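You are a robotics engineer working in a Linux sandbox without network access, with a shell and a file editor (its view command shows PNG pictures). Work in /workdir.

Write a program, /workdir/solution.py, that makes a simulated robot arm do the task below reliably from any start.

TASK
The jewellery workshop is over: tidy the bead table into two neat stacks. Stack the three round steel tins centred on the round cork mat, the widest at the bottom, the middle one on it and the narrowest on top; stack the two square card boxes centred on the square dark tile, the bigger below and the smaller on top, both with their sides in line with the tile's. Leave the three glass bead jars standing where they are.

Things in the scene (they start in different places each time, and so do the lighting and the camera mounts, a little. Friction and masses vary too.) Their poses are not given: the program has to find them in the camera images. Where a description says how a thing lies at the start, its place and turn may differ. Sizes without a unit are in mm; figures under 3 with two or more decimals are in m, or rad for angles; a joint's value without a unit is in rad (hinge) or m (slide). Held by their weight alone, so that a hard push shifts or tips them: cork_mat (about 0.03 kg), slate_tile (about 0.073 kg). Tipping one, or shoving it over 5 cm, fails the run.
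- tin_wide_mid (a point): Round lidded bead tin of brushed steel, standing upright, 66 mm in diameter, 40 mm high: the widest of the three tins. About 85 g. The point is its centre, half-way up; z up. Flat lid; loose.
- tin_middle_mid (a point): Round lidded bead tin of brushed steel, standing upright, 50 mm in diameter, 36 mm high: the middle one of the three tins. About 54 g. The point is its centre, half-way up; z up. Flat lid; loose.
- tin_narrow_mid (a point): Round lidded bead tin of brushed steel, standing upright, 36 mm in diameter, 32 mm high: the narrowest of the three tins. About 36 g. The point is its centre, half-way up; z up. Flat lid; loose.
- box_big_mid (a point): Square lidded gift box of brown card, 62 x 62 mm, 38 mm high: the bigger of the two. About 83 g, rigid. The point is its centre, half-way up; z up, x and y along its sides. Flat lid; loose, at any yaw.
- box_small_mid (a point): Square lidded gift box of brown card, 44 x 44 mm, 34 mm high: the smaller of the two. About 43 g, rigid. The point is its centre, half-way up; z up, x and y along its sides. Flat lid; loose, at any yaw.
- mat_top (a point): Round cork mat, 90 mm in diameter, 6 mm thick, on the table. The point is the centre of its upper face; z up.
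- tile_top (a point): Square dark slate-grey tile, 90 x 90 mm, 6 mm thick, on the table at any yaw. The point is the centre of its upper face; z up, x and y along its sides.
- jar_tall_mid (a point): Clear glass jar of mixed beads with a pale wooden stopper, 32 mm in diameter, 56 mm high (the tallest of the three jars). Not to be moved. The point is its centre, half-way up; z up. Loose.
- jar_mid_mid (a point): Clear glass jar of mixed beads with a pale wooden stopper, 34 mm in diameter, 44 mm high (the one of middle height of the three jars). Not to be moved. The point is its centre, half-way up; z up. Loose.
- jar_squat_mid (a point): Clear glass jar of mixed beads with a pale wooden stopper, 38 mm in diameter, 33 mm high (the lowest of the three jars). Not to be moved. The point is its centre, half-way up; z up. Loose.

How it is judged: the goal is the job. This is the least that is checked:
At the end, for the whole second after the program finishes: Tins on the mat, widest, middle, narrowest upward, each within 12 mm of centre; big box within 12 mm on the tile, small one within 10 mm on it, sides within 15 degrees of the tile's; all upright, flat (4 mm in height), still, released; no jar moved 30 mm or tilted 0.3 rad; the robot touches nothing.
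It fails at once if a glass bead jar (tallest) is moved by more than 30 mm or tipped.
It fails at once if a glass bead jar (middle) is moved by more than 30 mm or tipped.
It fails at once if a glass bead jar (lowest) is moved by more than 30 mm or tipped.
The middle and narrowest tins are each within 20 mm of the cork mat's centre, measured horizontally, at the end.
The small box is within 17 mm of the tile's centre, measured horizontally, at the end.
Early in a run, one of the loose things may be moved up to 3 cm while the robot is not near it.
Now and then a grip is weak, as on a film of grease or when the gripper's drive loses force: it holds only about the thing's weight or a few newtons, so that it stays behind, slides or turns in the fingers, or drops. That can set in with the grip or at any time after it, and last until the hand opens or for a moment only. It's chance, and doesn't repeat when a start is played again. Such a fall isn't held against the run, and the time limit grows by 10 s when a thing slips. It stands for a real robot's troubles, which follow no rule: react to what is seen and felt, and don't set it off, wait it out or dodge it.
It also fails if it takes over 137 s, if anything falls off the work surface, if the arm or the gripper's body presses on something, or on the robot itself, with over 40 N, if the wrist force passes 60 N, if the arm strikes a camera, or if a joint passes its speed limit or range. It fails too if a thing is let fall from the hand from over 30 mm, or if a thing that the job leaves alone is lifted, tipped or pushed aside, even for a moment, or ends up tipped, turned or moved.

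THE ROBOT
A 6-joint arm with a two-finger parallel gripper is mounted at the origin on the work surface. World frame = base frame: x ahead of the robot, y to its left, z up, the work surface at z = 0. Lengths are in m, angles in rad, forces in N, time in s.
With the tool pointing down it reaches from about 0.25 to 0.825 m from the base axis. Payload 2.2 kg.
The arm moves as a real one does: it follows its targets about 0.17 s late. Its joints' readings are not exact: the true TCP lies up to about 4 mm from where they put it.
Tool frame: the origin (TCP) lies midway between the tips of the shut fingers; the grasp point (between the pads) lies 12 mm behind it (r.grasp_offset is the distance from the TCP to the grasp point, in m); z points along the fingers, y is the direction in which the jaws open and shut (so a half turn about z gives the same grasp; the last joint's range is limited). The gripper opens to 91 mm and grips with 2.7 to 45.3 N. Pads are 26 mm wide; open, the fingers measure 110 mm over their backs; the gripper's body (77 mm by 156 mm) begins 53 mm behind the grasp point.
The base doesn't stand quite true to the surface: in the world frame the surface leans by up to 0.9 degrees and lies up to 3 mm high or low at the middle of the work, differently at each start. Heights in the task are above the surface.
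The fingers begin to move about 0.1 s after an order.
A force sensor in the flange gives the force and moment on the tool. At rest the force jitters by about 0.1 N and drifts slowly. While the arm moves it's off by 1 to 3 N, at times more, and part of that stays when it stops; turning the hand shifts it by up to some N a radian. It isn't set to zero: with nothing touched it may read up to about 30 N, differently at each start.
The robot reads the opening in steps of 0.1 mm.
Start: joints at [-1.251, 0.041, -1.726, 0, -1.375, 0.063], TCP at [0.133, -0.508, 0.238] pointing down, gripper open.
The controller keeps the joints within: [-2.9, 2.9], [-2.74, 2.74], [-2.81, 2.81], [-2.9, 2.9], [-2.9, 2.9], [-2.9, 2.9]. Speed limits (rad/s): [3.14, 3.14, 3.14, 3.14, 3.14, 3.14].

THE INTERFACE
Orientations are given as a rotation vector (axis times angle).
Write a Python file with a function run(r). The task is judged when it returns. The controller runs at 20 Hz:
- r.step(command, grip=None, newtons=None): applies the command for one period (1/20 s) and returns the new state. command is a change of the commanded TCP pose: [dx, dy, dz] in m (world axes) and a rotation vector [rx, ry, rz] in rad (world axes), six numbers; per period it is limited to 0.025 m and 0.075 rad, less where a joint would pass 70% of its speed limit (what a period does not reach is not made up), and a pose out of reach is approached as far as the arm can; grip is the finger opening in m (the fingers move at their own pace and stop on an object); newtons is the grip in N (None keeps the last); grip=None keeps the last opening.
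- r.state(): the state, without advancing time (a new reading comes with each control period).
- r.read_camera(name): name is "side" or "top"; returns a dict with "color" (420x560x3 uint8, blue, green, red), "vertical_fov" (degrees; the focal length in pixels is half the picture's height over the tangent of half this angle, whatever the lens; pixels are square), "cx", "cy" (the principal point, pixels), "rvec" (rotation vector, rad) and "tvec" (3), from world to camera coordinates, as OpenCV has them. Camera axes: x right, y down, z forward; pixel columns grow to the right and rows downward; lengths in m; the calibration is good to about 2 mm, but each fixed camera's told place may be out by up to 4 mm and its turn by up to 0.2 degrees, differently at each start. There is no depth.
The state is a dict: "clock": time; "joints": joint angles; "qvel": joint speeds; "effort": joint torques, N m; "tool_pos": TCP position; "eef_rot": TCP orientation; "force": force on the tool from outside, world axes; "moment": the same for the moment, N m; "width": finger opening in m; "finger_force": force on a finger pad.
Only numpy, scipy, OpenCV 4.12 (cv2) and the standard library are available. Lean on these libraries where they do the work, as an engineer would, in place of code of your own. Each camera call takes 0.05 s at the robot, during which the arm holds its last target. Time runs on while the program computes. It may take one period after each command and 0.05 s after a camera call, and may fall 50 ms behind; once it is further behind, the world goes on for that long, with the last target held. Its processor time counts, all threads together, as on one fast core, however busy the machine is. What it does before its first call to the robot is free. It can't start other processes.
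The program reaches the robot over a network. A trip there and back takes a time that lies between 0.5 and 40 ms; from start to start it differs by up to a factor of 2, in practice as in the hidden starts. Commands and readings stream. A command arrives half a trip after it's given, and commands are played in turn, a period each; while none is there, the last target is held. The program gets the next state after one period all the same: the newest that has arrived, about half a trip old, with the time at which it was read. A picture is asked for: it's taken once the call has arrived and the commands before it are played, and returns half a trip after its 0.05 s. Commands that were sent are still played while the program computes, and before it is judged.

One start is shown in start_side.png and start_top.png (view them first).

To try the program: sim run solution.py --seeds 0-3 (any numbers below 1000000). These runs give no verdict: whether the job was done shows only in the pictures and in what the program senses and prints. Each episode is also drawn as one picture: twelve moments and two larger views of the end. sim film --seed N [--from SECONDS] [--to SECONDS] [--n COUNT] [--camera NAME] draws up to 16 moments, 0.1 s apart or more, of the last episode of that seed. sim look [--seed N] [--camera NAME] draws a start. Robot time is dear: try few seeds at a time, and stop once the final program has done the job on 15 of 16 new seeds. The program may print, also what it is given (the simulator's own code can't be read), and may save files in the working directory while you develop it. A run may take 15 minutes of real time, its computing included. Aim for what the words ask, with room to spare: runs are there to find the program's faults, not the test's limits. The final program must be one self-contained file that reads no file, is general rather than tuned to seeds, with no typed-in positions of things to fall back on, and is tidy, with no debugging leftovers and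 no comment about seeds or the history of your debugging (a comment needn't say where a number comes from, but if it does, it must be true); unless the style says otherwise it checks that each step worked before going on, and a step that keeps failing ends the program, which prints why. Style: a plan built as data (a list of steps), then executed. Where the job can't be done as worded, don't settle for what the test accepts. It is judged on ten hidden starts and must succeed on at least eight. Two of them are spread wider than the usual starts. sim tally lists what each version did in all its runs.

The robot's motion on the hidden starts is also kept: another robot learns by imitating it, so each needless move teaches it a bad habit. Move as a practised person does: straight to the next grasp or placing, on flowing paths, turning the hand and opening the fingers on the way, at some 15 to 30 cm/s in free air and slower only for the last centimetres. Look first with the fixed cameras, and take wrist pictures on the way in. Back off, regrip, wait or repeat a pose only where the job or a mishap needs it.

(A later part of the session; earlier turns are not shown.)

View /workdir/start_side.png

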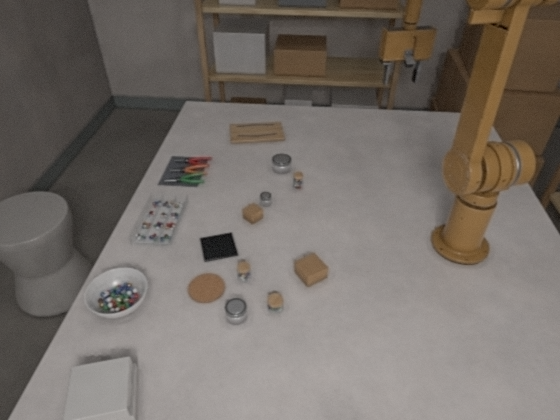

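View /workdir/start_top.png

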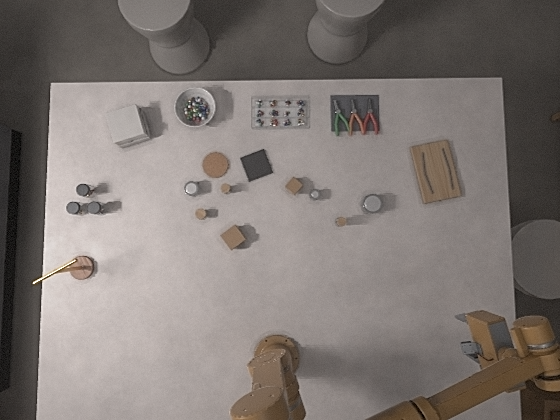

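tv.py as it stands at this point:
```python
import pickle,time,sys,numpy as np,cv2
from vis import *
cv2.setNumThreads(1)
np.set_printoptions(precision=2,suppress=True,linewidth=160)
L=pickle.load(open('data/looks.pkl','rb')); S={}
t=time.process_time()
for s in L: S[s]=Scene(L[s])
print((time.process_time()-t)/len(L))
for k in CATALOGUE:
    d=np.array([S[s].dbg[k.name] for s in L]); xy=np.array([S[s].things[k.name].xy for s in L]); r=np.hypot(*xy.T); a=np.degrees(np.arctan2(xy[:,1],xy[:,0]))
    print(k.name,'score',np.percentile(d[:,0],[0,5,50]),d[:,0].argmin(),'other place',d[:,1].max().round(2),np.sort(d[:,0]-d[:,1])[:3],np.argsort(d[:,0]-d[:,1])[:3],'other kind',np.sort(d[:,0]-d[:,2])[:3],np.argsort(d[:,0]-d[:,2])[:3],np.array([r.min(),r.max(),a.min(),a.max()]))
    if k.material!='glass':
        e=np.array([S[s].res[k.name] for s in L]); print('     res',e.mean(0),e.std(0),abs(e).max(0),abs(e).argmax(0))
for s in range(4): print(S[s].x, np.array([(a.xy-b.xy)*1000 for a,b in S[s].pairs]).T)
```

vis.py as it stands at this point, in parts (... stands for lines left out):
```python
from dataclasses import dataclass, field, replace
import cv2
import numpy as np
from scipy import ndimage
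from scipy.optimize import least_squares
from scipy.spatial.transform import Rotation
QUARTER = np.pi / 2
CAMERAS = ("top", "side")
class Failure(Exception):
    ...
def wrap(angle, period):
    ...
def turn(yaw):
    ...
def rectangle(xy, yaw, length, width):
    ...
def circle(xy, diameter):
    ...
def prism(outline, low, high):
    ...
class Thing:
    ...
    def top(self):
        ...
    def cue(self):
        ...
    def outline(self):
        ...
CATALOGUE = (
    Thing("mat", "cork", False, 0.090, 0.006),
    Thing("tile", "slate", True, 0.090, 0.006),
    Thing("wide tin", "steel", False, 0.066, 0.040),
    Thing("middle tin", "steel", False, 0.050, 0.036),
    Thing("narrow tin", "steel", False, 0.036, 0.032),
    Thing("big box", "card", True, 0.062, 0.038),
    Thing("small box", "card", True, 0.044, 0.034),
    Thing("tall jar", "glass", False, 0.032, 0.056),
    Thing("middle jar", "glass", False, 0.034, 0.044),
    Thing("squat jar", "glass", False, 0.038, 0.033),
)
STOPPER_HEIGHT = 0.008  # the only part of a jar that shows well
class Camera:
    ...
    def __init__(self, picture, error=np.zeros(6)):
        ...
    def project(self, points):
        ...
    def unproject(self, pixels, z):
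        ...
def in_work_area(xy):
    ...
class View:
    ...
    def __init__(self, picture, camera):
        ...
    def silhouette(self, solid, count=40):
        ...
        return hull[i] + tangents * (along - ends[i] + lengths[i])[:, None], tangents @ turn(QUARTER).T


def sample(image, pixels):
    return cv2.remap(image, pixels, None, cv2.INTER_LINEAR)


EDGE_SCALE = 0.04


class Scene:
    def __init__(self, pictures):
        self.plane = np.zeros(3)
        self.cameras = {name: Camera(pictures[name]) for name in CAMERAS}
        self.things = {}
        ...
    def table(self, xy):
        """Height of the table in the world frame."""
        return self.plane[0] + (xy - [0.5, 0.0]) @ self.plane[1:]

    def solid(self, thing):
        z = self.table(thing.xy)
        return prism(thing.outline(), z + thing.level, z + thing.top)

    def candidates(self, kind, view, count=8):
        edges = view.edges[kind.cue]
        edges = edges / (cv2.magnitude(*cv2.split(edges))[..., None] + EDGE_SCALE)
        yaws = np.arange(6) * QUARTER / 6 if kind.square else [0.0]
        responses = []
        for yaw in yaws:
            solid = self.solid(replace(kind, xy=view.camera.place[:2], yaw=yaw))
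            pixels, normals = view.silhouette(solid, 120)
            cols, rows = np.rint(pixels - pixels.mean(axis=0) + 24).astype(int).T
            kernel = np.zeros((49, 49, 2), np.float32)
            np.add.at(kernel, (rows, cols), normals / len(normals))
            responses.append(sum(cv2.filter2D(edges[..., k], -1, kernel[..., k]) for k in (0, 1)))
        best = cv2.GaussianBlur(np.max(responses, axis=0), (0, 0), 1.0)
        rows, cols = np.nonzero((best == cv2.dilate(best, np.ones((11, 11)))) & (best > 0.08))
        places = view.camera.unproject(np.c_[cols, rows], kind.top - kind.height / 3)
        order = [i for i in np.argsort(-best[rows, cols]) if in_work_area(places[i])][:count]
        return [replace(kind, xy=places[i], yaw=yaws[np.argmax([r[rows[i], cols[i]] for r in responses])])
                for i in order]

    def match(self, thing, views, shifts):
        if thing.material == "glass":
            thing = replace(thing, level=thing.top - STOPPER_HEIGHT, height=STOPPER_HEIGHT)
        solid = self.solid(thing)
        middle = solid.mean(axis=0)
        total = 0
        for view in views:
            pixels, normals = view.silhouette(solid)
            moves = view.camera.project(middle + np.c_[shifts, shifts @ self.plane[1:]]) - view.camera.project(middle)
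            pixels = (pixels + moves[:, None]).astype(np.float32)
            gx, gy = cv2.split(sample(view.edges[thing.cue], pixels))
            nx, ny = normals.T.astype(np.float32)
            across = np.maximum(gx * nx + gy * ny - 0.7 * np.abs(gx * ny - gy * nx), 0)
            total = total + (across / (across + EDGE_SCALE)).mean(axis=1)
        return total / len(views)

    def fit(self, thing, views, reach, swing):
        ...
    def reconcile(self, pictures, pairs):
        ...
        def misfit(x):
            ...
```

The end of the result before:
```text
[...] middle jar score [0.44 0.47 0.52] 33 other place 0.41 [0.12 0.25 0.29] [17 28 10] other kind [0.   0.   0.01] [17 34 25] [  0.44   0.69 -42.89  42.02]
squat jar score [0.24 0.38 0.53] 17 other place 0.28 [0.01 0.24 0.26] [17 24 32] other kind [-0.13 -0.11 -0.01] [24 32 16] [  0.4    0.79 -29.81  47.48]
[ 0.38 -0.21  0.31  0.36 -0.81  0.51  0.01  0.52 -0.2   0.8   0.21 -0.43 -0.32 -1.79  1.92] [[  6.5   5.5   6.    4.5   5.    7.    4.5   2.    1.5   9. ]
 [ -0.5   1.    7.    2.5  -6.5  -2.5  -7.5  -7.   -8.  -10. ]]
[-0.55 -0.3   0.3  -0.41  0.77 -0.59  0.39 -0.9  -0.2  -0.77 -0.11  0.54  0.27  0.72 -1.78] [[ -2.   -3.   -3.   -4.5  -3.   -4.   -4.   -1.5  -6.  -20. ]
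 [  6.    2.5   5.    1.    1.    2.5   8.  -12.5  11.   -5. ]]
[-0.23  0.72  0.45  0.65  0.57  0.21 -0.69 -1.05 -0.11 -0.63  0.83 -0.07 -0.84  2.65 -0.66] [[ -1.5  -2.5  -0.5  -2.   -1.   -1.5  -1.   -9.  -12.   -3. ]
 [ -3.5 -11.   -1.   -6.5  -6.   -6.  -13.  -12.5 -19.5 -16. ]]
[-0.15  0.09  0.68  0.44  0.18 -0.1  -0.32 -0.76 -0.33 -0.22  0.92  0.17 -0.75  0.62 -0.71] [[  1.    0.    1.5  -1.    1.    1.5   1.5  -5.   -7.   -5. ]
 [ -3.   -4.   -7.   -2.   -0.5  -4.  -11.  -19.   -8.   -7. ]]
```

```bash
cd /workdir; cat > show.py <<'E'
import pickle,sys,numpy as np,cv2
from vis import *
L=pickle.load(open('data/looks.pkl','rb'))
def tile(pic,cam,solid,w=21,f=5):
    p=cam.project(solid); c=np.rint(p.mean(0)).astype(int)
    im=cv2.resize(cv2.getRectSubPix(pic['color'],(2*w+1,2*w+1),tuple(map(float,c))),None,fx=f,fy=f,interpolation=cv2.INTER_CUBIC)
    im=cv2.convertScaleAbs(im,alpha=1.6,beta=-50)
    for q in View(pic,cam).silhouette(solid)[0]: cv2.circle(im,tuple(np.rint((q-c+w+.5)*f-.5).astype(int).tolist()),1,(0,0,255),-1)
    return im
if __name__=='__main__':
  rows=[]
  for s in map(int,sys.argv[1:]):
    S=Scene(L[s]); P={a.name:(a,b) for a,b in S.pairs}; S.plane=np.zeros(3)
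    for k,c in enumerate(CAMERAS): rows.append(np.hstack([tile(L[s][c],Camera(L[s][c]),S.solid(P[t.name][k])) for t in CATALOGUE if t.name!='middle jar']))
  cv2.imwrite('v.png',np.vstack(rows))
E
python3 show.py 0 3 14 28
```

View /workdir/v.png

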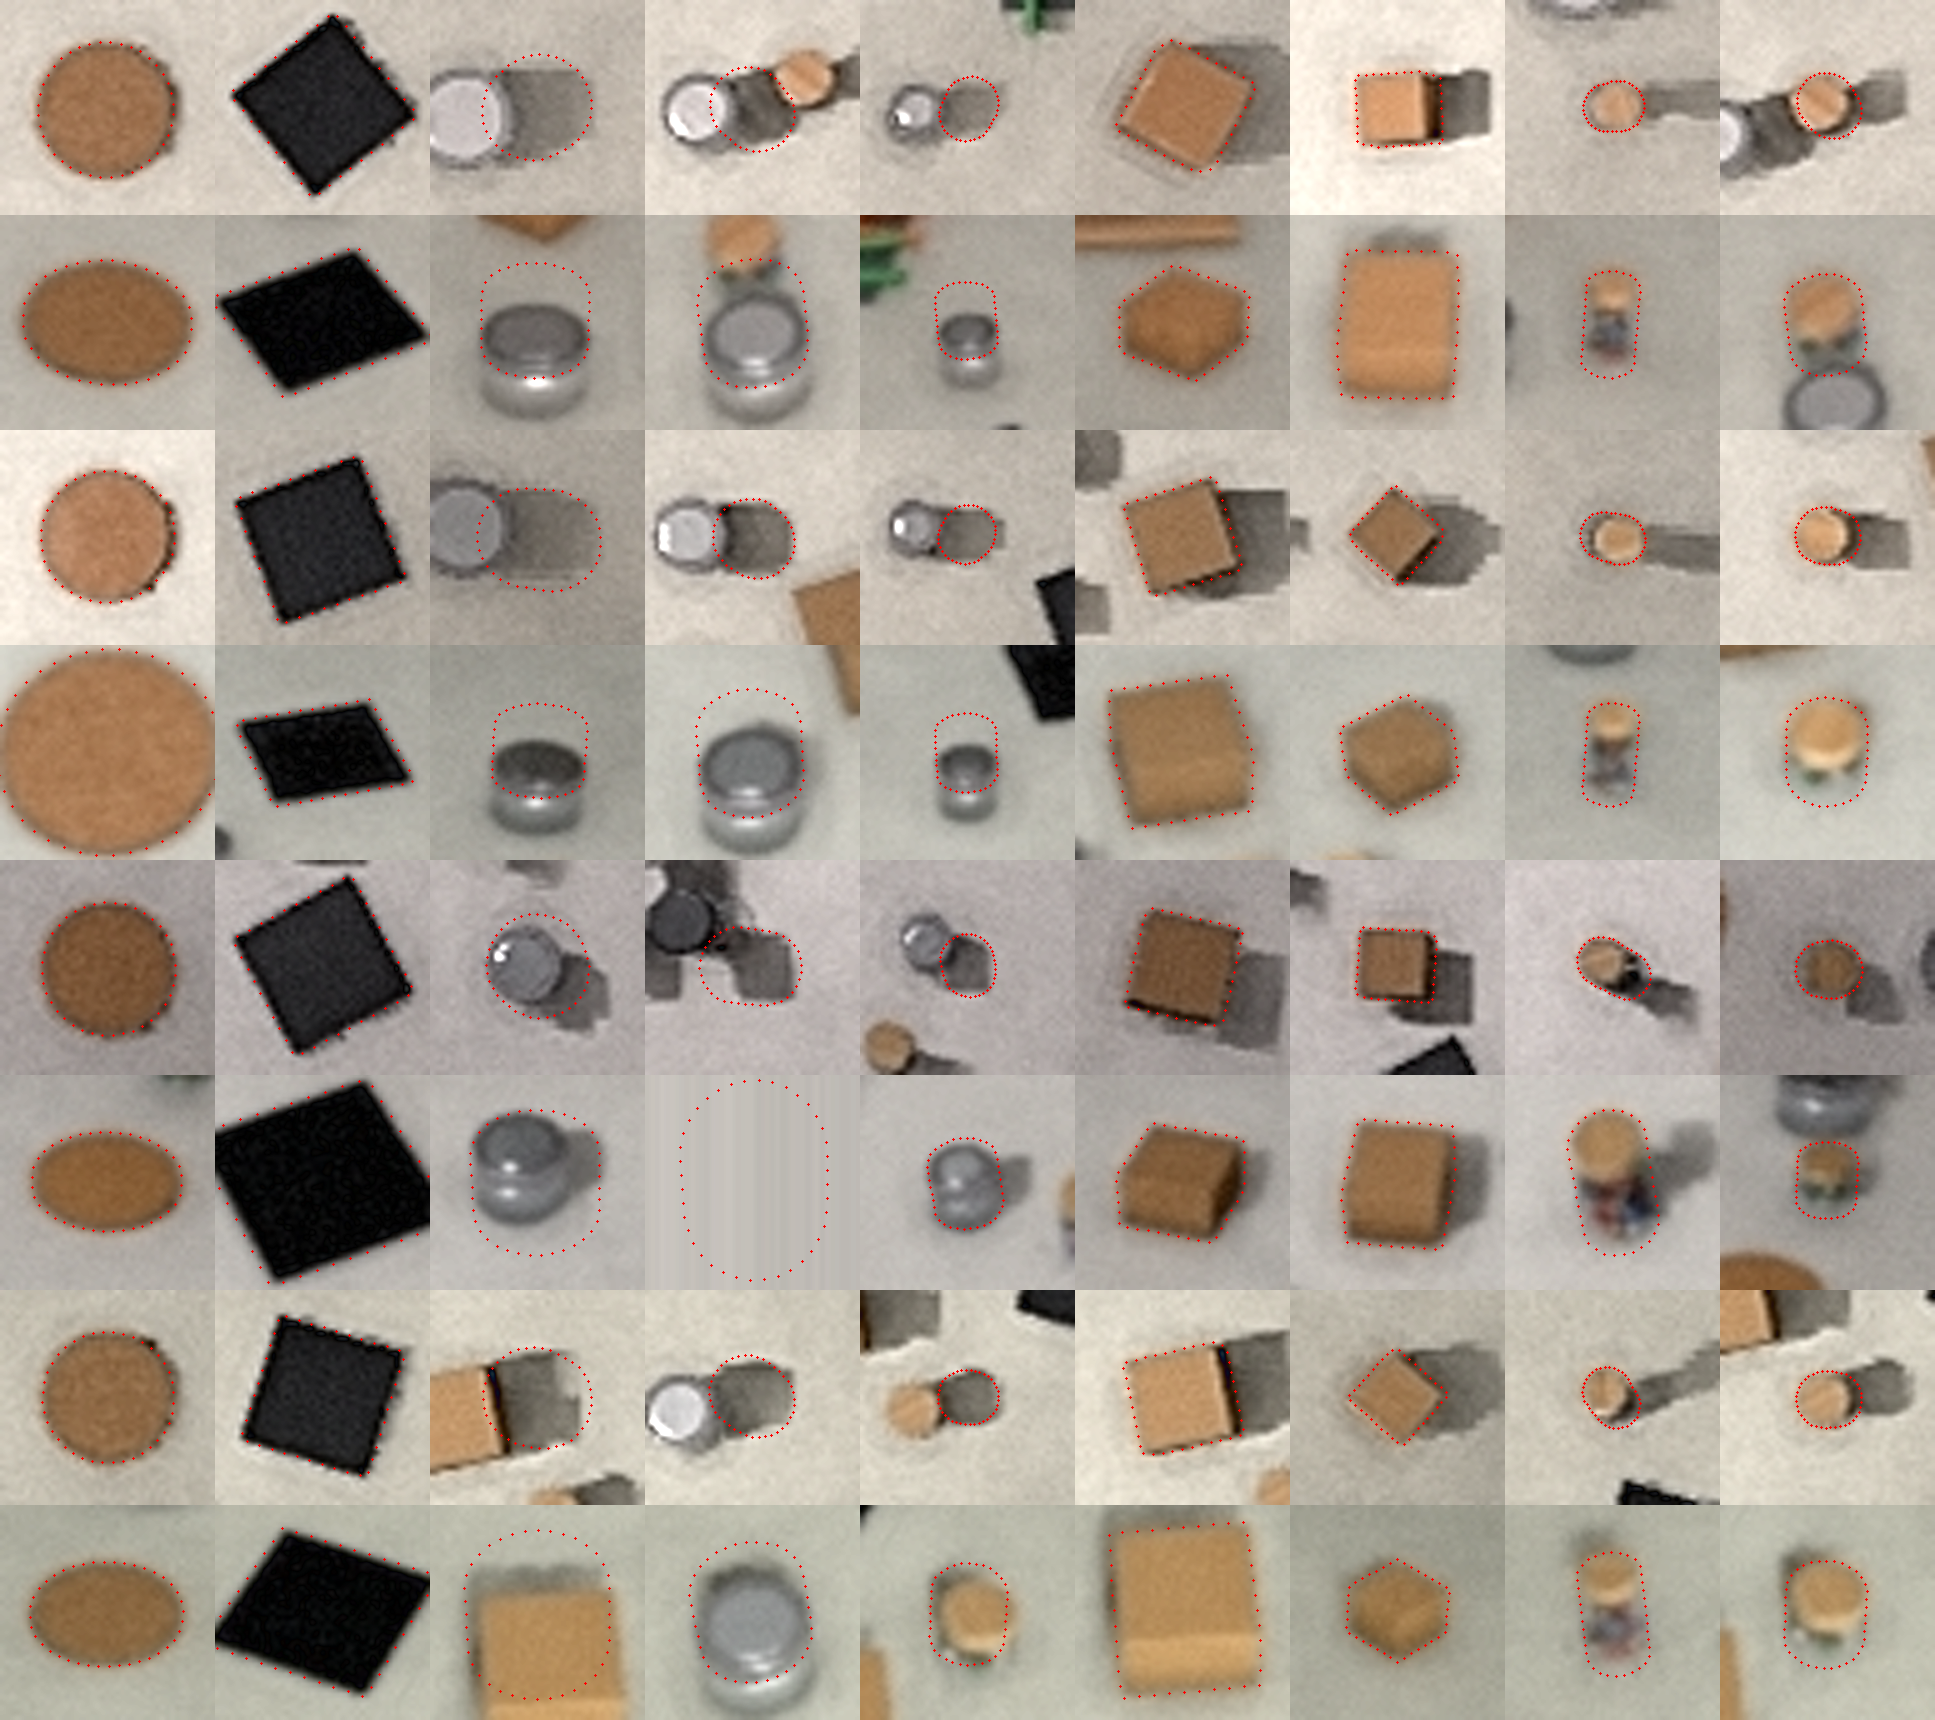

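```bash
cd /workdir; python3 - <<'E'
s=open('vis.py').read()
s=s.replace('''    def candidates(self''','''    def contour(self, thing, view, count=40):
        """Where the thing's edges lie in the view, and the direction in which its cue rises across them."""
        z = self.table(thing.xy)
        low, high = z + thing.level, z + thing.top
        if thing.material == "glass":
            return view.silhouette(prism(circle(thing.xy, thing.size * PAR['sd']), high - PAR['sh'], high), count)
        if thing.material != "steel":
            return view.silhouette(self.solid(thing), count)
        b = PAR['bev']
        pixels, normals = view.silhouette(np.r_[prism(circle(thing.xy, thing.size+PAR['ex']), low + b, high - b),
                                                prism(circle(thing.xy, thing.size +PAR['ex']- 2 * b), low+PAR['lo'], high)], count)
        if view.camera.rot[2, 2] < -0.9:
            lid, inward = view.silhouette(prism(circle(thing.xy, thing.size - 2 * PAR['rim']), high, high), count)
            return np.r_[pixels, lid], np.r_[normals, -inward]
        return pixels, normals

    def candidates(self''')
s=s.replace('''            solid = self.solid(replace(kind, xy=view.camera.place[:2], yaw=yaw))
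            pixels, normals = view.silhouette(solid, 120)''','''            pixels, normals = self.contour(replace(kind, xy=view.camera.place[:2], yaw=yaw), view, 120)''')
s=s.replace('''        if thing.material == "glass":
            thing = replace(thing, level=thing.top - STOPPER_HEIGHT, height=STOPPER_HEIGHT)
''','')
s=s.replace("pixels, normals = view.silhouette(solid)\n","pixels, normals = self.contour(thing, view)\n")
s=s.replace("kind.top - kind.height / 3","kind.top")
s=s.replace("EDGE_SCALE = 0.04","EDGE_SCALE = 0.04\nPAR=dict(sd=.92,sh=.008,bev=.003,ex=0.,rim=.005,lo=0.)")
open('vis.py','w').write(s)
E
python3 tv.py | head -17; python3 show.py 0 3 14 28
```

View /workdir/v.png

```text
0.6579054914444443
mat score [0.52 0.55 0.59] 10 other place 0.26 [0.33 0.33 0.33] [33 10  4] other kind [0.19 0.19 0.19] [11  6  8] [  0.43   0.69 -45.73  40.54]
     res [-0.    0.03 -0.03 -0.02] [0.1  0.1  0.09 0.11] [0.28 0.24 0.21 0.22] [17 28  9 15]
tile score [0.72 0.78 0.83] 34 other place 0.39 [0.44 0.47 0.5 ] [35 15 18] other kind [0.52 0.52 0.52] [15  6 27] [  0.45   0.7  -41.22  43.74]
     res [-0.    0.05 -0.04 -0.02] [0.1  0.12 0.09 0.1 ] [0.22 0.25 0.2  0.25] [24 27  1  9]
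wide tin score [0.39 0.41 0.51] 13 other place 0.28 [0.16 0.18 0.19] [13 18 11] other kind [0.07 0.12 0.12] [ 9 12 30] [  0.42   0.7  -48.79  44.77]
     res [-0.06 -0.08  0.06 -0.03] [0.19 0.21 0.17 0.19] [0.62 0.73 0.54 0.57] [13 27 27 13]
middle tin score [0.41 0.43 0.55] 11 other place 0.35 [0.06 0.08 0.11] [11 12 24] other kind [0.11 0.12 0.14] [ 9 11 12] [  0.42   0.72 -43.5   42.16]
     res [ 0.01 -0.03  0.03  0.04] [0.13 0.15 0.11 0.15] [0.35 0.35 0.23 0.4 ] [ 9 16 16 30]
narrow tin score [0.31 0.35 0.53] 24 other place 0.44 [0.01 0.03 0.03] [12 24 30] other kind [0.13 0.13 0.14] [12 13 30] [  0.44   0.79 -49.37  46.71]
     res [-0.04 -0.13  0.11 -0.02] [0.18 0.16 0.13 0.18] [0.53 0.47 0.38 0.56] [15  1  1 24]
big box score [0.44 0.47 0.52] 10 other place 0.32 [0.17 0.18 0.19] [34 10  9] other kind [0.05 0.09 0.09] [15 22 30] [  0.43   0.72 -37.38  34.21]
     res [ 0.02  0.06 -0.04 -0.  ] [0.11 0.14 0.11 0.13] [0.27 0.35 0.27 0.29] [31 31 31  4]
small box score [0.46 0.47 0.51] 17 other place 0.27 [0.21 0.24 0.25] [21  7 10] other kind [0.02 0.06 0.07] [17 22 21] [  0.42   0.72 -43.72  37.44]
     res [ 0.08  0.09 -0.07  0.05] [0.18 0.12 0.09 0.17] [0.52 0.4  0.28 0.45] [13 33 33 15]
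tall jar score [0.24 0.36 0.53] 10 other place 0.33 [0.01 0.1  0.11] [10  9 18] other kind [-0.22 -0.17 -0.11] [10  9 18] [  0.34   0.72 -34.83  29.95]
middle jar score [0.43 0.47 0.53] 17 other place 0.31 [0.18 0.2  0.22] [17 28 34] other kind [-0.1  -0.01 -0.01] [17 34 29] [  0.44   0.69 -42.85  42.01]
```

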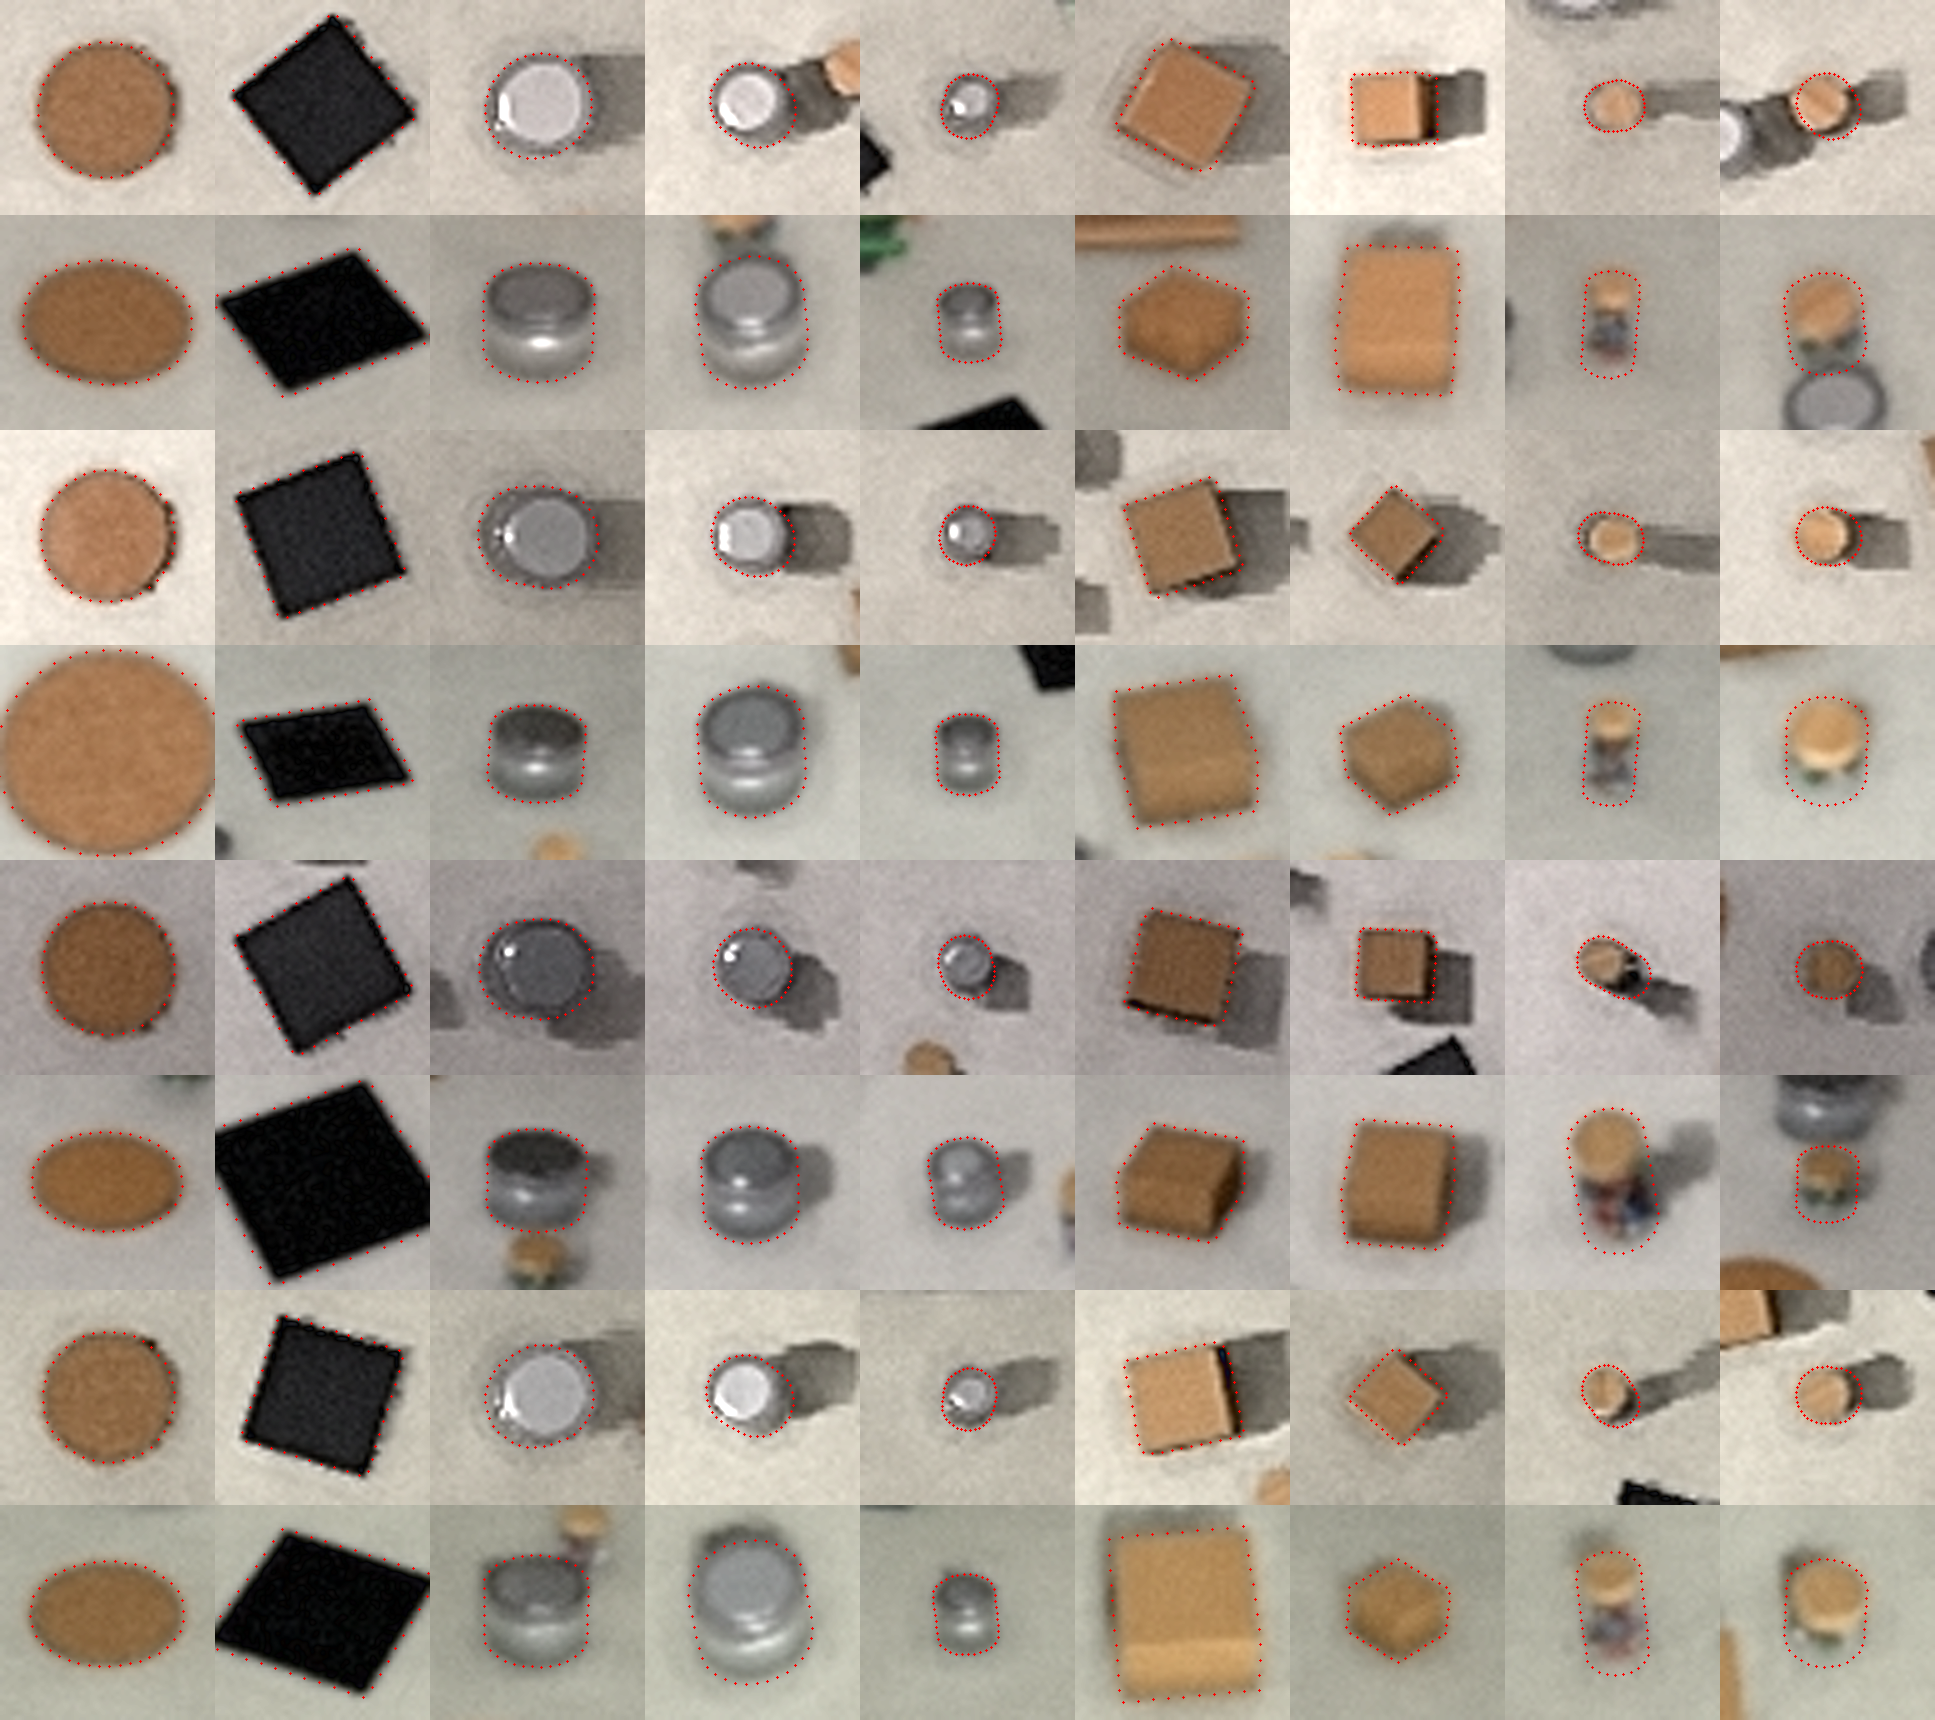

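```bash
cd /workdir; ls; cat > tp.py <<'E'
import pickle,numpy as np,cv2,vis
from vis import *
np.set_printoptions(precision=3,suppress=True,linewidth=160)
L=pickle.load(open('data/looks.pkl','rb')); S={s:Scene(L[s]) for s in L}
V={s:[View(L[s][c],S[s].cameras[c]) for c in CAMERAS] for s in L}
def ev(mat):
    return np.array([np.median([[S[s].fit(t,[v],.002,0)[1] for v in V[s]] for s in L for t in [S[s].things[k.name]]],axis=0) for k in CATALOGUE if k.material==mat]).T.ravel()
for k,vals,m in (('bev',[.001,.002,.003,.004,.006],'steel'),('ex',[-.002,0,.002,.004],'steel'),('rim',[.003,.004,.005,.006,.007],'steel'),('lo',[-.002,0,.002],'steel'),('sd',[.84,.88,.92,.96,1],'glass'),('sh',[.004,.006,.008,.01,.012],'glass')):
    o=PAR[k]
    for v in vals: PAR[k]=v; print(k,v,ev(m))
    PAR[k]=o
import itertools
g=[]
for s in S:
    for a,b in itertools.combinations(S[s].things.values(),2):
        d=min(min(-cv2.pointPolygonTest((p.outline()*1000).astype(np.float32),tuple(q*1000),True) for q in o.outline()) for p,o in((a,b),(b,a))); g.append((round(d),s,a.name,b.name))
print(sorted(g)[:25]); print(np.array([S[s].plane for s in S]).std(0))
E
python3 tp.py
```

```bash
cd /workdir; cat vis.py > probe.py; cat >> probe.py <<'E'
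import pickle
def run(r):
    S=Scene({c:r.read_camera(c) for c in CAMERAS}); s=r.state(); print(s['clock'],S.plane)
    log=[];pics=[]
    R=Rotation.from_rotvec(s['eef_rot']).as_matrix(); print(R.round(3))
    cur=np.r_[s['tool_pos'],np.arctan2(R[1,1],R[0,1])]
    def step(p,tag,**k):
        nonlocal cur
        d=p-cur; cur=p.copy(); s=r.step(np.r_[d[:3],0,0,d[3]],**k); log.append((tag,p.copy(),s)); return s
    def mv(p,T,tag,**k):
        a=cur.copy(); n=int(T*20)
        for i in range(1,n+1):
            u=i/n; step(a+(np.array(p)-a)*(3*u*u-2*u**3),tag,**k)
    def look(): pics.append(({c:r.read_camera(c) for c in CAMERAS},r.state()))
    t=S.things['wide tin']; m=S.things['mat']; y=-np.pi/2-.6
    mv([*t.xy,.1,y],2.2,'go',grip=.088); look()
    mv([*t.xy,S.table(t.xy)+.018,y],.8,'down'); mv(cur,.4,'wait')
    mv(cur,1.,'close',grip=.05,newtons=20); look()
    mv([*t.xy,.1,y],.7,'lift'); mv([*m.xy,.1,y+1.2],1.4,'carry'); mv([*m.xy,S.table(m.xy)+.04,y+1.2],.6,'lower')
    f0=r.state()['force'][2]
    for i in range(30):
        s=step(cur-[0,0,.001,0],'touch')
        if s['force'][2]-f0>4: break
    mv(cur,.5,'hold'); look(); mv(cur,.8,'open',grip=.088); mv(cur+[0,0,.12,0],.8,'up'); look()
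    mv([.3,-.4,.2,y],2.2,'away'); mv(cur,1.5,'shut',grip=0); look()
    pickle.dump((log,pics),open('data/probe.pkl','wb'))
E
sim run probe.py --seeds 0; python3 - <<'E'
import pickle,numpy as np
np.set_printoptions(precision=1,suppress=True,linewidth=160)
log,pics=pickle.load(open('/workdir/data/probe.pkl','rb'))
for i,(t,p,s) in enumerate(log):
    if t in('go','away','carry','up','shut') and i%4: continue
    print(t,round(s['clock'],2),round(p[2]*1e3,1),(s['tool_pos']-p[:3])*1e3,s['force']-log[0][2]['force'],round(s['width']*1e3,1),round(s['finger_force'],1))
E
```

```text
cap.py
data
looks
mk.py
pics
reg.py
show.py
start_side.png
start_top.png
tv.py
v.png
v.py
v_min.png
v_side.png
v_top.png
vis.py
bev 0.001 [0.492 0.524 0.491 0.608 0.643 0.613]
bev 0.002 [0.488 0.522 0.488 0.599 0.64  0.606]
bev 0.003 [0.484 0.519 0.485 0.581 0.626 0.596]
bev 0.004 [0.482 0.516 0.48  0.559 0.607 0.57 ]
bev 0.006 [0.478 0.508 0.473 0.478 0.523 0.463]
ex -0.002 [0.456 0.494 0.459 0.557 0.603 0.558]
ex 0 [0.484 0.519 0.485 0.581 0.626 0.596]
ex 0.002 [0.507 0.535 0.499 0.608 0.635 0.607]
ex 0.004 [0.52  0.542 0.507 0.61  0.628 0.604]
rim 0.003 [0.416 0.419 0.417 0.581 0.626 0.596]
rim 0.004 [0.45  0.47  0.445 0.581 0.626 0.596]
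rim 0.005 [0.484 0.519 0.485 0.581 0.626 0.596]
rim 0.006 [0.505 0.545 0.516 0.581 0.626 0.596]
rim 0.007 [0.506 0.55  0.525 0.581 0.626 0.596]
lo -0.002 [0.484 0.519 0.485 0.587 0.633 0.605]
lo 0 [0.484 0.519 0.485 0.581 0.626 0.596]
lo 0.002 [0.484 0.519 0.485 0.58  0.623 0.594]
sd 0.84 [0.55  0.544 0.555 0.536 0.54  0.562]
sd 0.88 [0.557 0.548 0.562 0.536 0.538 0.561]
sd 0.92 [0.559 0.554 0.563 0.535 0.533 0.556]
sd 0.96 [0.556 0.554 0.561 0.53  0.524 0.554]
sd 1 [0.551 0.55  0.558 0.527 0.517 0.548]
sh 0.004 [0.558 0.551 0.564 0.518 0.523 0.552]
sh 0.006 [0.558 0.552 0.564 0.53  0.536 0.559]
sh 0.008 [0.559 0.554 0.563 0.535 0.533 0.556]
sh 0.01 [0.558 0.553 0.563 0.542 0.529 0.556]
sh 0.012 [0.557 0.553 0.563 0.541 0.521 0.552]
[(9, 34, 'tile', 'tall jar'), (26, 14, 'tile', 'small box'), (26, 17, 'narrow tin', 'tall jar'), (27, 10, 'squat jar', 'small box'), (27, 20, 'tall jar', 'wide tin'), (27, 26, 'middle tin', 'tall jar'), (28, 23, 'tile', 'middle tin'), (28, 35, 'middle tin', 'middle jar'), (29, 4, 'small box', 'big box'), (30, 19, 'tile', 'middle jar'), (30, 31, 'tile', 'big box'), (31, 13, 'small box', 'wide tin'), (32, 5, 'squat jar', 'small box'), (32, 20, 'mat', 'middle tin'), (33, 0, 'middle tin', 'squat jar'), (33, 2, 'tile', 'middle jar'), (33, 6, 'mat', 'middle tin'), (33, 12, 'tile', 'tall jar'), (33, 20, 'middle jar', 'small box'), (33, 22, 'tile', 'squat jar'), (33, 25, 'tile', 'tall jar'), (33, 26, 'tile', 'mat'), (34, 2, 'tile', 'wide tin'), (34, 21, 'big box', 'small box'), (35, 1, 'tile', 'wide tin')]
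[0.001 0.007 0.007]
```

```text
seed 0: ran (16.59 s, 0.66 s of it while the program computed)
  peaks (forces smoothed over 0.04 s; joint_speed as a share of its limit): {'wrist_N': 41.86, 'joint_speed': 0.27}
  printed:
    0.7667 [ 0.00019389 -0.00293828  0.01246135]
    [[ 0.254 -0.967 -0.   ]
     [-0.967 -0.254  0.002]
     [-0.002 -0.    -1.   ]]
seed 0 drawn, picture: /workdir/pics/film_37_0.png
1 run
go 0.82 237.4 [-0.6 -0.5  0.2] [0. 0. 0.] 91.4 0.0
go 1.02 232.7 [-12.  -11.7   6.4] [-0.3 -0.2  0.1] 88.2 0.0
go 1.22 222.7 [-24.1 -22.6  10.4] [-0.1  0.3 -0.4] 88.0 0.0
go 1.42 208.7 [-33.4 -31.2  13.6] [-1.3  0.4 -0.5] 88.0 0.0
go 1.62 191.9 [-40.2 -37.7  16.3] [-1.6  0.6  0.7] 88.0 0.0
go 1.82 173.5 [-44.  -41.3  17.7] [-2.   0.6 -0.6] 88.0 0.0
go 2.02 154.8 [-44.7 -42.4  20.4] [-2.6  0.3  0.5] 88.0 0.0
go 2.22 137.1 [-42.9 -40.3  20.1] [-3.9 -0.5  0.3] 88.0 0.0
go 2.42 121.5 [-42.6 -33.   13.3] [-3.6  0.3 -0.3] 88.0 0.0
go 2.62 109.3 [-34.7 -25.8  10.6] [-4.1  0.  -0.1] 88.0 0.0
go 2.82 101.8 [-23.6 -15.5   6.5] [-4.1  0.   0. ] 88.0 0.0
down 3.13 99.1 [-2.3 -1.   1.9] [-4.9 -0.4 -0.4] 88.0 0.0
down 3.18 96.4 [-1.5 -0.7  4.4] [-4.9 -0.6 -0.2] 88.0 0.0
down 3.23 92.3 [-0.9 -0.6  8.3] [-4.9 -0.7 -0.2] 88.0 0.0
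down 3.28 86.9 [-0.4 -0.7 12.7] [-5.3 -0.4  0.4] 88.0 0.0
down 3.33 80.6 [ 0.6 -0.9 17.5] [-4.9 -0.3  0.2] 88.0 0.0
down 3.38 73.5 [ 2.  -1.3 22.2] [-5.  -0.3  0.1] 88.0 0.0
down 3.43 65.9 [ 3.8 -1.7 26.6] [-5.  -0.3  0.7] 88.0 0.0
down 3.48 58.1 [ 5.1 -2.  29.6] [-4.5  0.   0.8] 88.0 0.0
down 3.53 50.3 [ 4.9 -1.8 30.6] [-4.1 -0.  -0.1] 88.0 0.0
down 3.58 42.7 [ 3.9 -1.6 30.1] [-4.6 -0.6  0.4] 88.0 0.0
down 3.63 35.6 [ 2.8 -1.3 28.7] [-5.3 -0.5 -0.8] 88.0 0.0
down 3.68 29.2 [ 1.9 -1.  26.7] [-4.6 -0.3  0.2] 88.0 0.0
down 3.73 23.9 [ 1.3 -0.8 24. ] [-4.7 -0.2 -0.1] 88.0 0.0
down 3.78 19.7 [ 0.8 -0.6 20.7] [-4.7 -0.8  0.3] 88.0 0.0
down 3.83 17.1 [ 0.5 -0.5 16.8] [-4.7 -0.6  0.3] 88.0 0.0
down 3.88 16.1 [ 0.2 -0.4 12. ] [-4.3 -0.5 -0.2] 88.0 0.0
wait 3.93 16.1 [-0.  -0.4  7.4] [-5.3 -0.  -0.9] 88.0 0.0
wait 3.98 16.1 [-0.2 -0.3  4.3] [-4.9 -0.2  0.1] 88.0 0.0
wait 4.03 16.1 [-0.2 -0.3  2.4] [-5.1  0.   0.2] 88.0 0.0
wait 4.08 16.1 [-0.1 -0.4  1.6] [-4.9 -0.4 -0. ] 88.0 0.0
wait 4.13 16.1 [ 0.2 -0.4  1.4] [-4.5 -0.8  0.5] 88.0 0.0
wait 4.18 16.1 [ 0.3 -0.4  1.3] [-4.8 -0.4 -0.1] 88.0 0.0
wait 4.23 16.1 [ 0.4 -0.4  1.3] [-4.5 -0.3  0.1] 88.0 0.0
wait 4.28 16.1 [ 0.4 -0.4  1.3] [-4.6 -0.2 -0.2] 88.0 0.0
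close 4.33 16.1 [ 0.4 -0.4  1.3] [-4.8 -0.2  0.2] 88.0 0.0
close 4.38 16.1 [ 0.3 -0.4  1.2] [-4.6 -0.5  0. ] 88.0 0.0
close 4.43 16.1 [ 0.3 -0.4  1.2] [-4.8 -0.   0.1] 86.3 0.0
close 4.48 16.1 [ 0.3 -0.4  1.2] [-4.8 -0.1  0.1] 82.0 0.0
close 4.53 16.1 [ 0.3 -0.4  1.1] [-4.8 -0.1 -0.2] 76.9 0.0
close 4.58 16.1 [ 0.3 -0.4  1.1] [-4.4  0.  -0. ] 71.5 0.0
close 4.63 16.1 [ 0.2 -0.4  1.1] [-4.9 -0.3  0.4] 66.0 0.1
close 4.68 16.1 [ 0.3 -0.4  1.1] [-5.1 -0.4  0.7] 65.5 20.0
close 4.73 16.1 [ 0.3 -0.4  1.1] [-4.7 -0.4  0.2] 65.5 20.0
close 4.78 16.1 [ 0.3 -0.4  1.1] [-5.4  0.1  2.5] 65.5 20.0
close 4.83 16.1 [ 0.3 -0.4  1.1] [-5.6 -0.   4.4] 65.5 20.0
close 4.88 16.1 [ 0.3 -0.4  1.1] [-5.7  0.2  4.3] 65.5 20.0
close 4.93 16.1 [ 0.3 -0.4  1.1] [-5.5  0.3  4.3] 65.5 20.0
close 4.98 16.1 [ 0.3 -0.4  1.1] [-5.4  0.3  4.1] 65.5 20.0
close 5.03 16.1 [ 0.3 -0.4  1.1] [-5.5  0.1  4.3] 65.5 20.0
close 5.08 16.1 [ 0.3 -0.4  1.1] [-5.5  0.1  4.5] 65.5 20.0
close 5.13 16.1 [ 0.3 -0.4  1.1] [-5.7 -0.1  4.4] 65.5 20.0
close 5.18 16.1 [ 0.3 -0.4  1.1] [-5.3  0.4  4.1] 65.5 20.0
close 5.23 16.1 [ 0.3 -0.4  1.1] [-5.4  0.   4.6] 65.5 20.0
close 5.28 16.1 [ 0.3 -0.4  1.1] [-5.3  0.1  4.2] 65.5 20.0
lift 5.45 17.4 [ 0.3 -0.4 -0.1] [-5.6  0.2  4.8] 65.5 20.0
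lift 5.5 20.8 [ 0.3 -0.4 -3.6] [-6.3  0.4  6.9] 65.5 20.0
lift 5.55 26.0 [ 0.3 -0.4 -8.8] [-6.1  0.2  7.6] 65.5 20.0
lift 5.6 32.8 [  0.3  -0.4 -15.5] [-6.2 -0.   6.6] 65.5 20.0
lift 5.65 40.6 [ -0.5  -0.2 -22.9] [-5.  -0.3 -1.3] 65.5 20.0
lift 5.7 49.1 [ -2.4   0.2 -28.8] [-5.  -0.3 -1.7] 65.5 20.0
lift 5.75 58.1 [ -4.1   0.7 -33. ] [-4.5 -0.6 -1.3] 65.5 20.0
lift 5.8 67.0 [ -5.6   1.  -35.5] [-5.1 -0.2 -1.7] 65.5 20.0
lift 5.85 75.6 [ -5.6   1.  -35.7] [-5.  -0.4 -1.4] 65.5 20.0
lift 5.9 83.4 [ -4.6   0.8 -34.2] [-4.9 -1.2 -0.1] 65.5 20.0
lift 5.95 90.1 [ -3.9   0.6 -31.7] [-3.8 -0.4 -0.3] 65.5 20.0
lift 6.0 95.4 [ -3.5   0.5 -28.4] [-3.8  0.1 -0.2] 65.5 20.0
lift 6.05 98.8 [ -3.3   0.5 -23.8] [-4.9 -0.4 -0.5] 65.5 20.0
lift 6.1 100.0 [ -2.9   0.4 -17.7] [-4.7  0.3 -0.1] 65.5 20.0
carry 6.25 100.0 [ 1.9 -6.2 -3.3] [-5.  -0.4 -0.2] 65.5 20.0
carry 6.45 100.0 [ 13.6 -22.2   4.1] [-4.8 -0.9 -0.5] 65.5 20.0
carry 6.65 100.0 [ 17.1 -32.4   4.4] [-5.1 -2.  -1. ] 65.5 20.0
carry 6.85 100.0 [ 18.9 -36.8   4.6] [-5.8 -2.9  0.4] 65.5 20.0
carry 7.05 100.0 [ 18.4 -35.2   4.7] [-7.6 -4.7  0. ] 65.5 20.0
carry 7.25 100.0 [ 15.1 -27.6   4.7] [-8.6 -5.4 -1.4] 65.5 20.0
carry 7.45 100.0 [  9.3 -14.    4.7] [-8.2 -6.1 -0.6] 65.5 20.0
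lower 7.55 98.8 [ 5.6 -5.8  5.9] [-7.8 -6.5 -0.4] 65.5 20.0
lower 7.6 95.6 [ 4.  -3.1  8.7] [-7.9 -7.  -0.6] 65.5 20.0
lower 7.65 90.8 [ 2.9 -1.6 12.6] [-8.3 -7.5 -0.2] 65.5 20.0
lower 7.7 84.7 [ 2.4 -0.8 17.1] [-8.1 -7.2 -0.5] 65.5 20.0
lower 7.75 77.8 [ 2.4 -0.4 22. ] [-8.3 -7.3  0.2] 65.5 20.0
lower 7.8 70.4 [ 2.5 -0.3 25.6] [-7.8 -7.   0.3] 65.5 20.0
lower 7.85 63.1 [ 2.3 -0.3 27.4] [-7.7 -7.4  0.1] 65.5 20.0
lower 7.9 56.2 [ 1.8 -0.3 27.5] [-8.1 -6.7  0.1] 65.5 20.0
lower 7.95 50.1 [ 1.3 -0.4 26. ] [-8.3 -7.1 -0.1] 65.5 20.0
lower 8.0 45.2 [ 0.8 -0.5 23.4] [-8.6 -7.3 -0.5] 65.5 20.0
lower 8.05 42.0 [ 0.4 -0.6 19.6] [-8.1 -6.8 -1.2] 65.5 20.0
lower 8.1 40.9 [ 0.2 -0.6 14.5] [-7.7 -7.  -0.4] 65.5 20.0
touch 8.15 39.9 [-0.1 -0.7 10.2] [-8.5 -7.5 -0.9] 65.5 20.0
touch 8.2 38.9 [-0.3 -0.7  7.4] [-8.3 -7.3 -0.8] 65.5 20.0
touch 8.25 37.9 [-0.3 -0.7  5.7] [-8.2 -7.8 -0.4] 65.5 20.0
touch 8.3 36.9 [-0.1 -0.7  5.1] [-7.8 -7.4 -0.7] 65.5 20.0
touch 8.35 35.9 [ 0.1 -0.6  4.8] [-8.4 -7.9  0.1] 65.5 20.0
touch 8.4 34.9 [ 0.3 -0.5  4.8] [-8.2 -7.6 -0.3] 65.5 20.0
touch 8.45 33.9 [ 0.4 -0.3  4.8] [-8.1 -7.1  0. ] 65.5 20.0
touch 8.5 32.9 [ 0.4 -0.3  4.7] [-7.7 -7.1 -0.5] 65.5 20.0
touch 8.55 31.9 [ 0.3 -0.2  4.7] [-8.3 -7.3 -0.6] 65.5 20.0
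touch 8.6 30.9 [ 0.3 -0.2  4.6] [-8.  -7.6 -0.5] 65.5 20.0
touch 8.65 29.9 [ 0.2 -0.2  4.5] [-8.  -8.  -0.7] 65.5 20.0
touch 8.7 28.9 [ 0.2 -0.2  4.5] [-8.  -7.5 -0.4] 65.5 20.0
touch 8.75 27.9 [ 0.2 -0.3  4.4] [-7.9 -7.3 -0.7] 65.5 20.0
touch 8.8 26.9 [ 0.2 -0.3  4.4] [-7.8 -7.4 -0.5] 65.5 20.0
touch 8.85 25.9 [ 0.1 -0.2  4.4] [-8.1 -7.2 -0.6] 65.5 20.0
touch 8.9 24.9 [ 0.1 -0.2  4.3] [-8.3 -7.5 -0.7] 65.5 20.0
touch 8.95 23.9 [ 0.1 -0.3  4.3] [-8.8 -7.5 -0.4] 65.5 20.0
touch 9.0 22.9 [ 0.1 -0.2  4.3] [-8.3 -7.7 -0.3] 65.5 20.0
touch 9.05 21.9 [ 0.1 -0.3  4.3] [-8.4 -7.9 -0.7] 65.5 20.0
touch 9.1 20.9 [ 0.1 -0.3  4.3] [-8.7 -7.5  1.5] 65.5 20.0
touch 9.15 19.9 [ 0.2 -0.3  5.2] [-12.1  -7.7  21.5] 65.5 20.0
hold 9.2 19.9 [ 0.2 -0.3  5.1] [-15.1  -7.6  29.2] 65.5 20.0
hold 9.25 19.9 [ 0.2 -0.2  5.1] [-17.5  -7.4  36.9] 65.5 20.0
hold 9.3 19.9 [ 0.3 -0.2  4.9] [-16.7  -6.7  34.1] 65.5 20.0
hold 9.35 19.9 [ 0.3 -0.2  4.8] [-19.4  -7.   39.8] 65.5 20.0
hold 9.4 19.9 [ 0.3 -0.2  4.8] [-19.4  -7.   40.4] 65.5 20.0
hold 9.45 19.9 [ 0.3 -0.2  4.8] [-19.6  -6.8  40.3] 65.5 20.0
hold 9.5 19.9 [ 0.3 -0.2  4.8] [-19.9  -6.9  40.3] 65.5 20.0
hold 9.55 19.9 [ 0.3 -0.2  4.8] [-19.7  -6.8  40.6] 65.5 20.0
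hold 9.6 19.9 [ 0.3 -0.2  4.8] [-19.7  -6.8  40.6] 65.5 20.0
hold 9.65 19.9 [ 0.3 -0.2  4.8] [-19.8  -7.1  40.7] 65.5 20.0
open 9.81 19.9 [ 0.3 -0.2  4.8] [-19.8  -7.   40.6] 65.5 20.0
open 9.86 19.9 [ 0.3 -0.2  4.8] [-20.2  -6.8  40.3] 65.5 20.0
open 9.91 19.9 [ 1.4 -0.1  3.4] [-8.  -7.8 -0.3] 67.3 0.0
open 9.96 19.9 [ 1.2 -0.1  2. ] [-8.2 -7.9  0.1] 71.5 0.0
open 10.01 19.9 [ 0.6 -0.2  1.2] [-8.3 -7.4 -0.1] 76.6 0.0
open 10.06 19.9 [ 0.3 -0.2  0.8] [-7.7 -6.8  0.2] 82.0 0.0
open 10.11 19.9 [ 0.2 -0.2  0.6] [-8.4 -7.   0.4] 85.9 0.0
open 10.16 19.9 [ 0.2 -0.2  0.6] [-7.9 -7.   0.4] 87.2 0.0
open 10.21 19.9 [ 0.2 -0.2  0.6] [-8.  -7.1  0.1] 87.7 0.0
open 10.26 19.9 [ 0.2 -0.2  0.6] [-8.3 -7.1  0.4] 88.0 0.0
open 10.31 19.9 [ 0.2 -0.2  0.6] [-8.  -7.4  0. ] 88.0 0.0
open 10.36 19.9 [ 0.2 -0.2  0.6] [-7.9 -7.4  0.4] 88.0 0.0
open 10.41 19.9 [ 0.2 -0.2  0.6] [-8.2 -7.2  0.3] 88.0 0.0
open 10.46 19.9 [ 0.2 -0.2  0.6] [-8.  -7.3  0.6] 88.0 0.0
open 10.51 19.9 [ 0.2 -0.3  0.6] [-8.  -7.   0.4] 88.0 0.0
open 10.56 19.9 [ 0.2 -0.2  0.6] [-8.3 -7.   0.5] 88.0 0.0
up 10.76 38.6 [ -0.4  -0.4 -17.9] [-8.2 -7.8 -0.1] 88.0 0.0
up 10.96 79.9 [ -6.4  -1.3 -40.4] [-7.6 -7.5 -0.9] 88.0 0.0
up 11.16 121.1 [ -5.   -1.1 -40.8] [-8.8 -6.8 -0.5] 88.0 0.0
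up 11.36 139.9 [ -3.9  -0.9 -21.4] [-8.3 -7.7  0.5] 88.0 0.0
away 11.68 141.3 [ 1.3  9.5 -2.8] [-8.2 -7.7 -0. ] 88.0 0.0
away 11.88 145.1 [10.1 25.   0.2] [-8.  -7.2  0.2] 88.0 0.0
away 12.07 150.8 [14.2 36.1 -0.9] [-7.8 -5.6 -0.1] 88.0 0.0
away 12.28 157.9 [17.1 44.4 -2. ] [-8.1 -4.7 -0.1] 88.0 0.0
away 12.47 165.8 [18.6 49.4 -3. ] [-8.5 -3.9  1. ] 88.0 0.0
away 12.68 174.0 [14.5 52.5 -7.4] [-8.3 -3.8 -0.3] 88.0 0.0
away 12.88 181.9 [14.5 51.1 -5.5] [-7.6 -2.2  0.2] 88.0 0.0
away 13.07 189.0 [12.9 46.4 -4.6] [-5.7 -1.6 -0.1] 88.0 0.0
away 13.28 194.8 [10.1 38.  -3.4] [-6.2 -0.8 -0.9] 88.0 0.0
away 13.47 198.6 [ 6.4 26.  -1.6] [-5.8 -0.6  0.4] 88.0 0.0
away 13.68 200.0 [2.2 9.9 0.3] [-4.8 -0.4  0.3] 88.0 0.0
shut 13.88 200.0 [0.2 0.9 0.8] [-5.1  0.1  0.4] 82.0 0.0
shut 14.07 200.0 [0.3 0.1 0.9] [-4.8  0.1  0.1] 60.4 0.0
shut 14.28 200.0 [ 0.2 -0.1  0.9] [-4.9 -0.   0.3] 38.3 0.0
shut 14.47 200.0 [ 0.  -0.4  0.9] [-4.8 -0.2  0.2] 16.1 0.0
shut 14.68 200.0 [-0.1 -0.5  0.9] [-4.8 -0.1  0. ] 0.6 0.0
shut 14.88 200.0 [-0.1 -0.5  0.9] [-4.8 -0.1  0.1] 0.5 0.0
shut 15.07 200.0 [-0.1 -0.5  0.9] [-4.8 -0.2  0.2] 0.5 0.0
```

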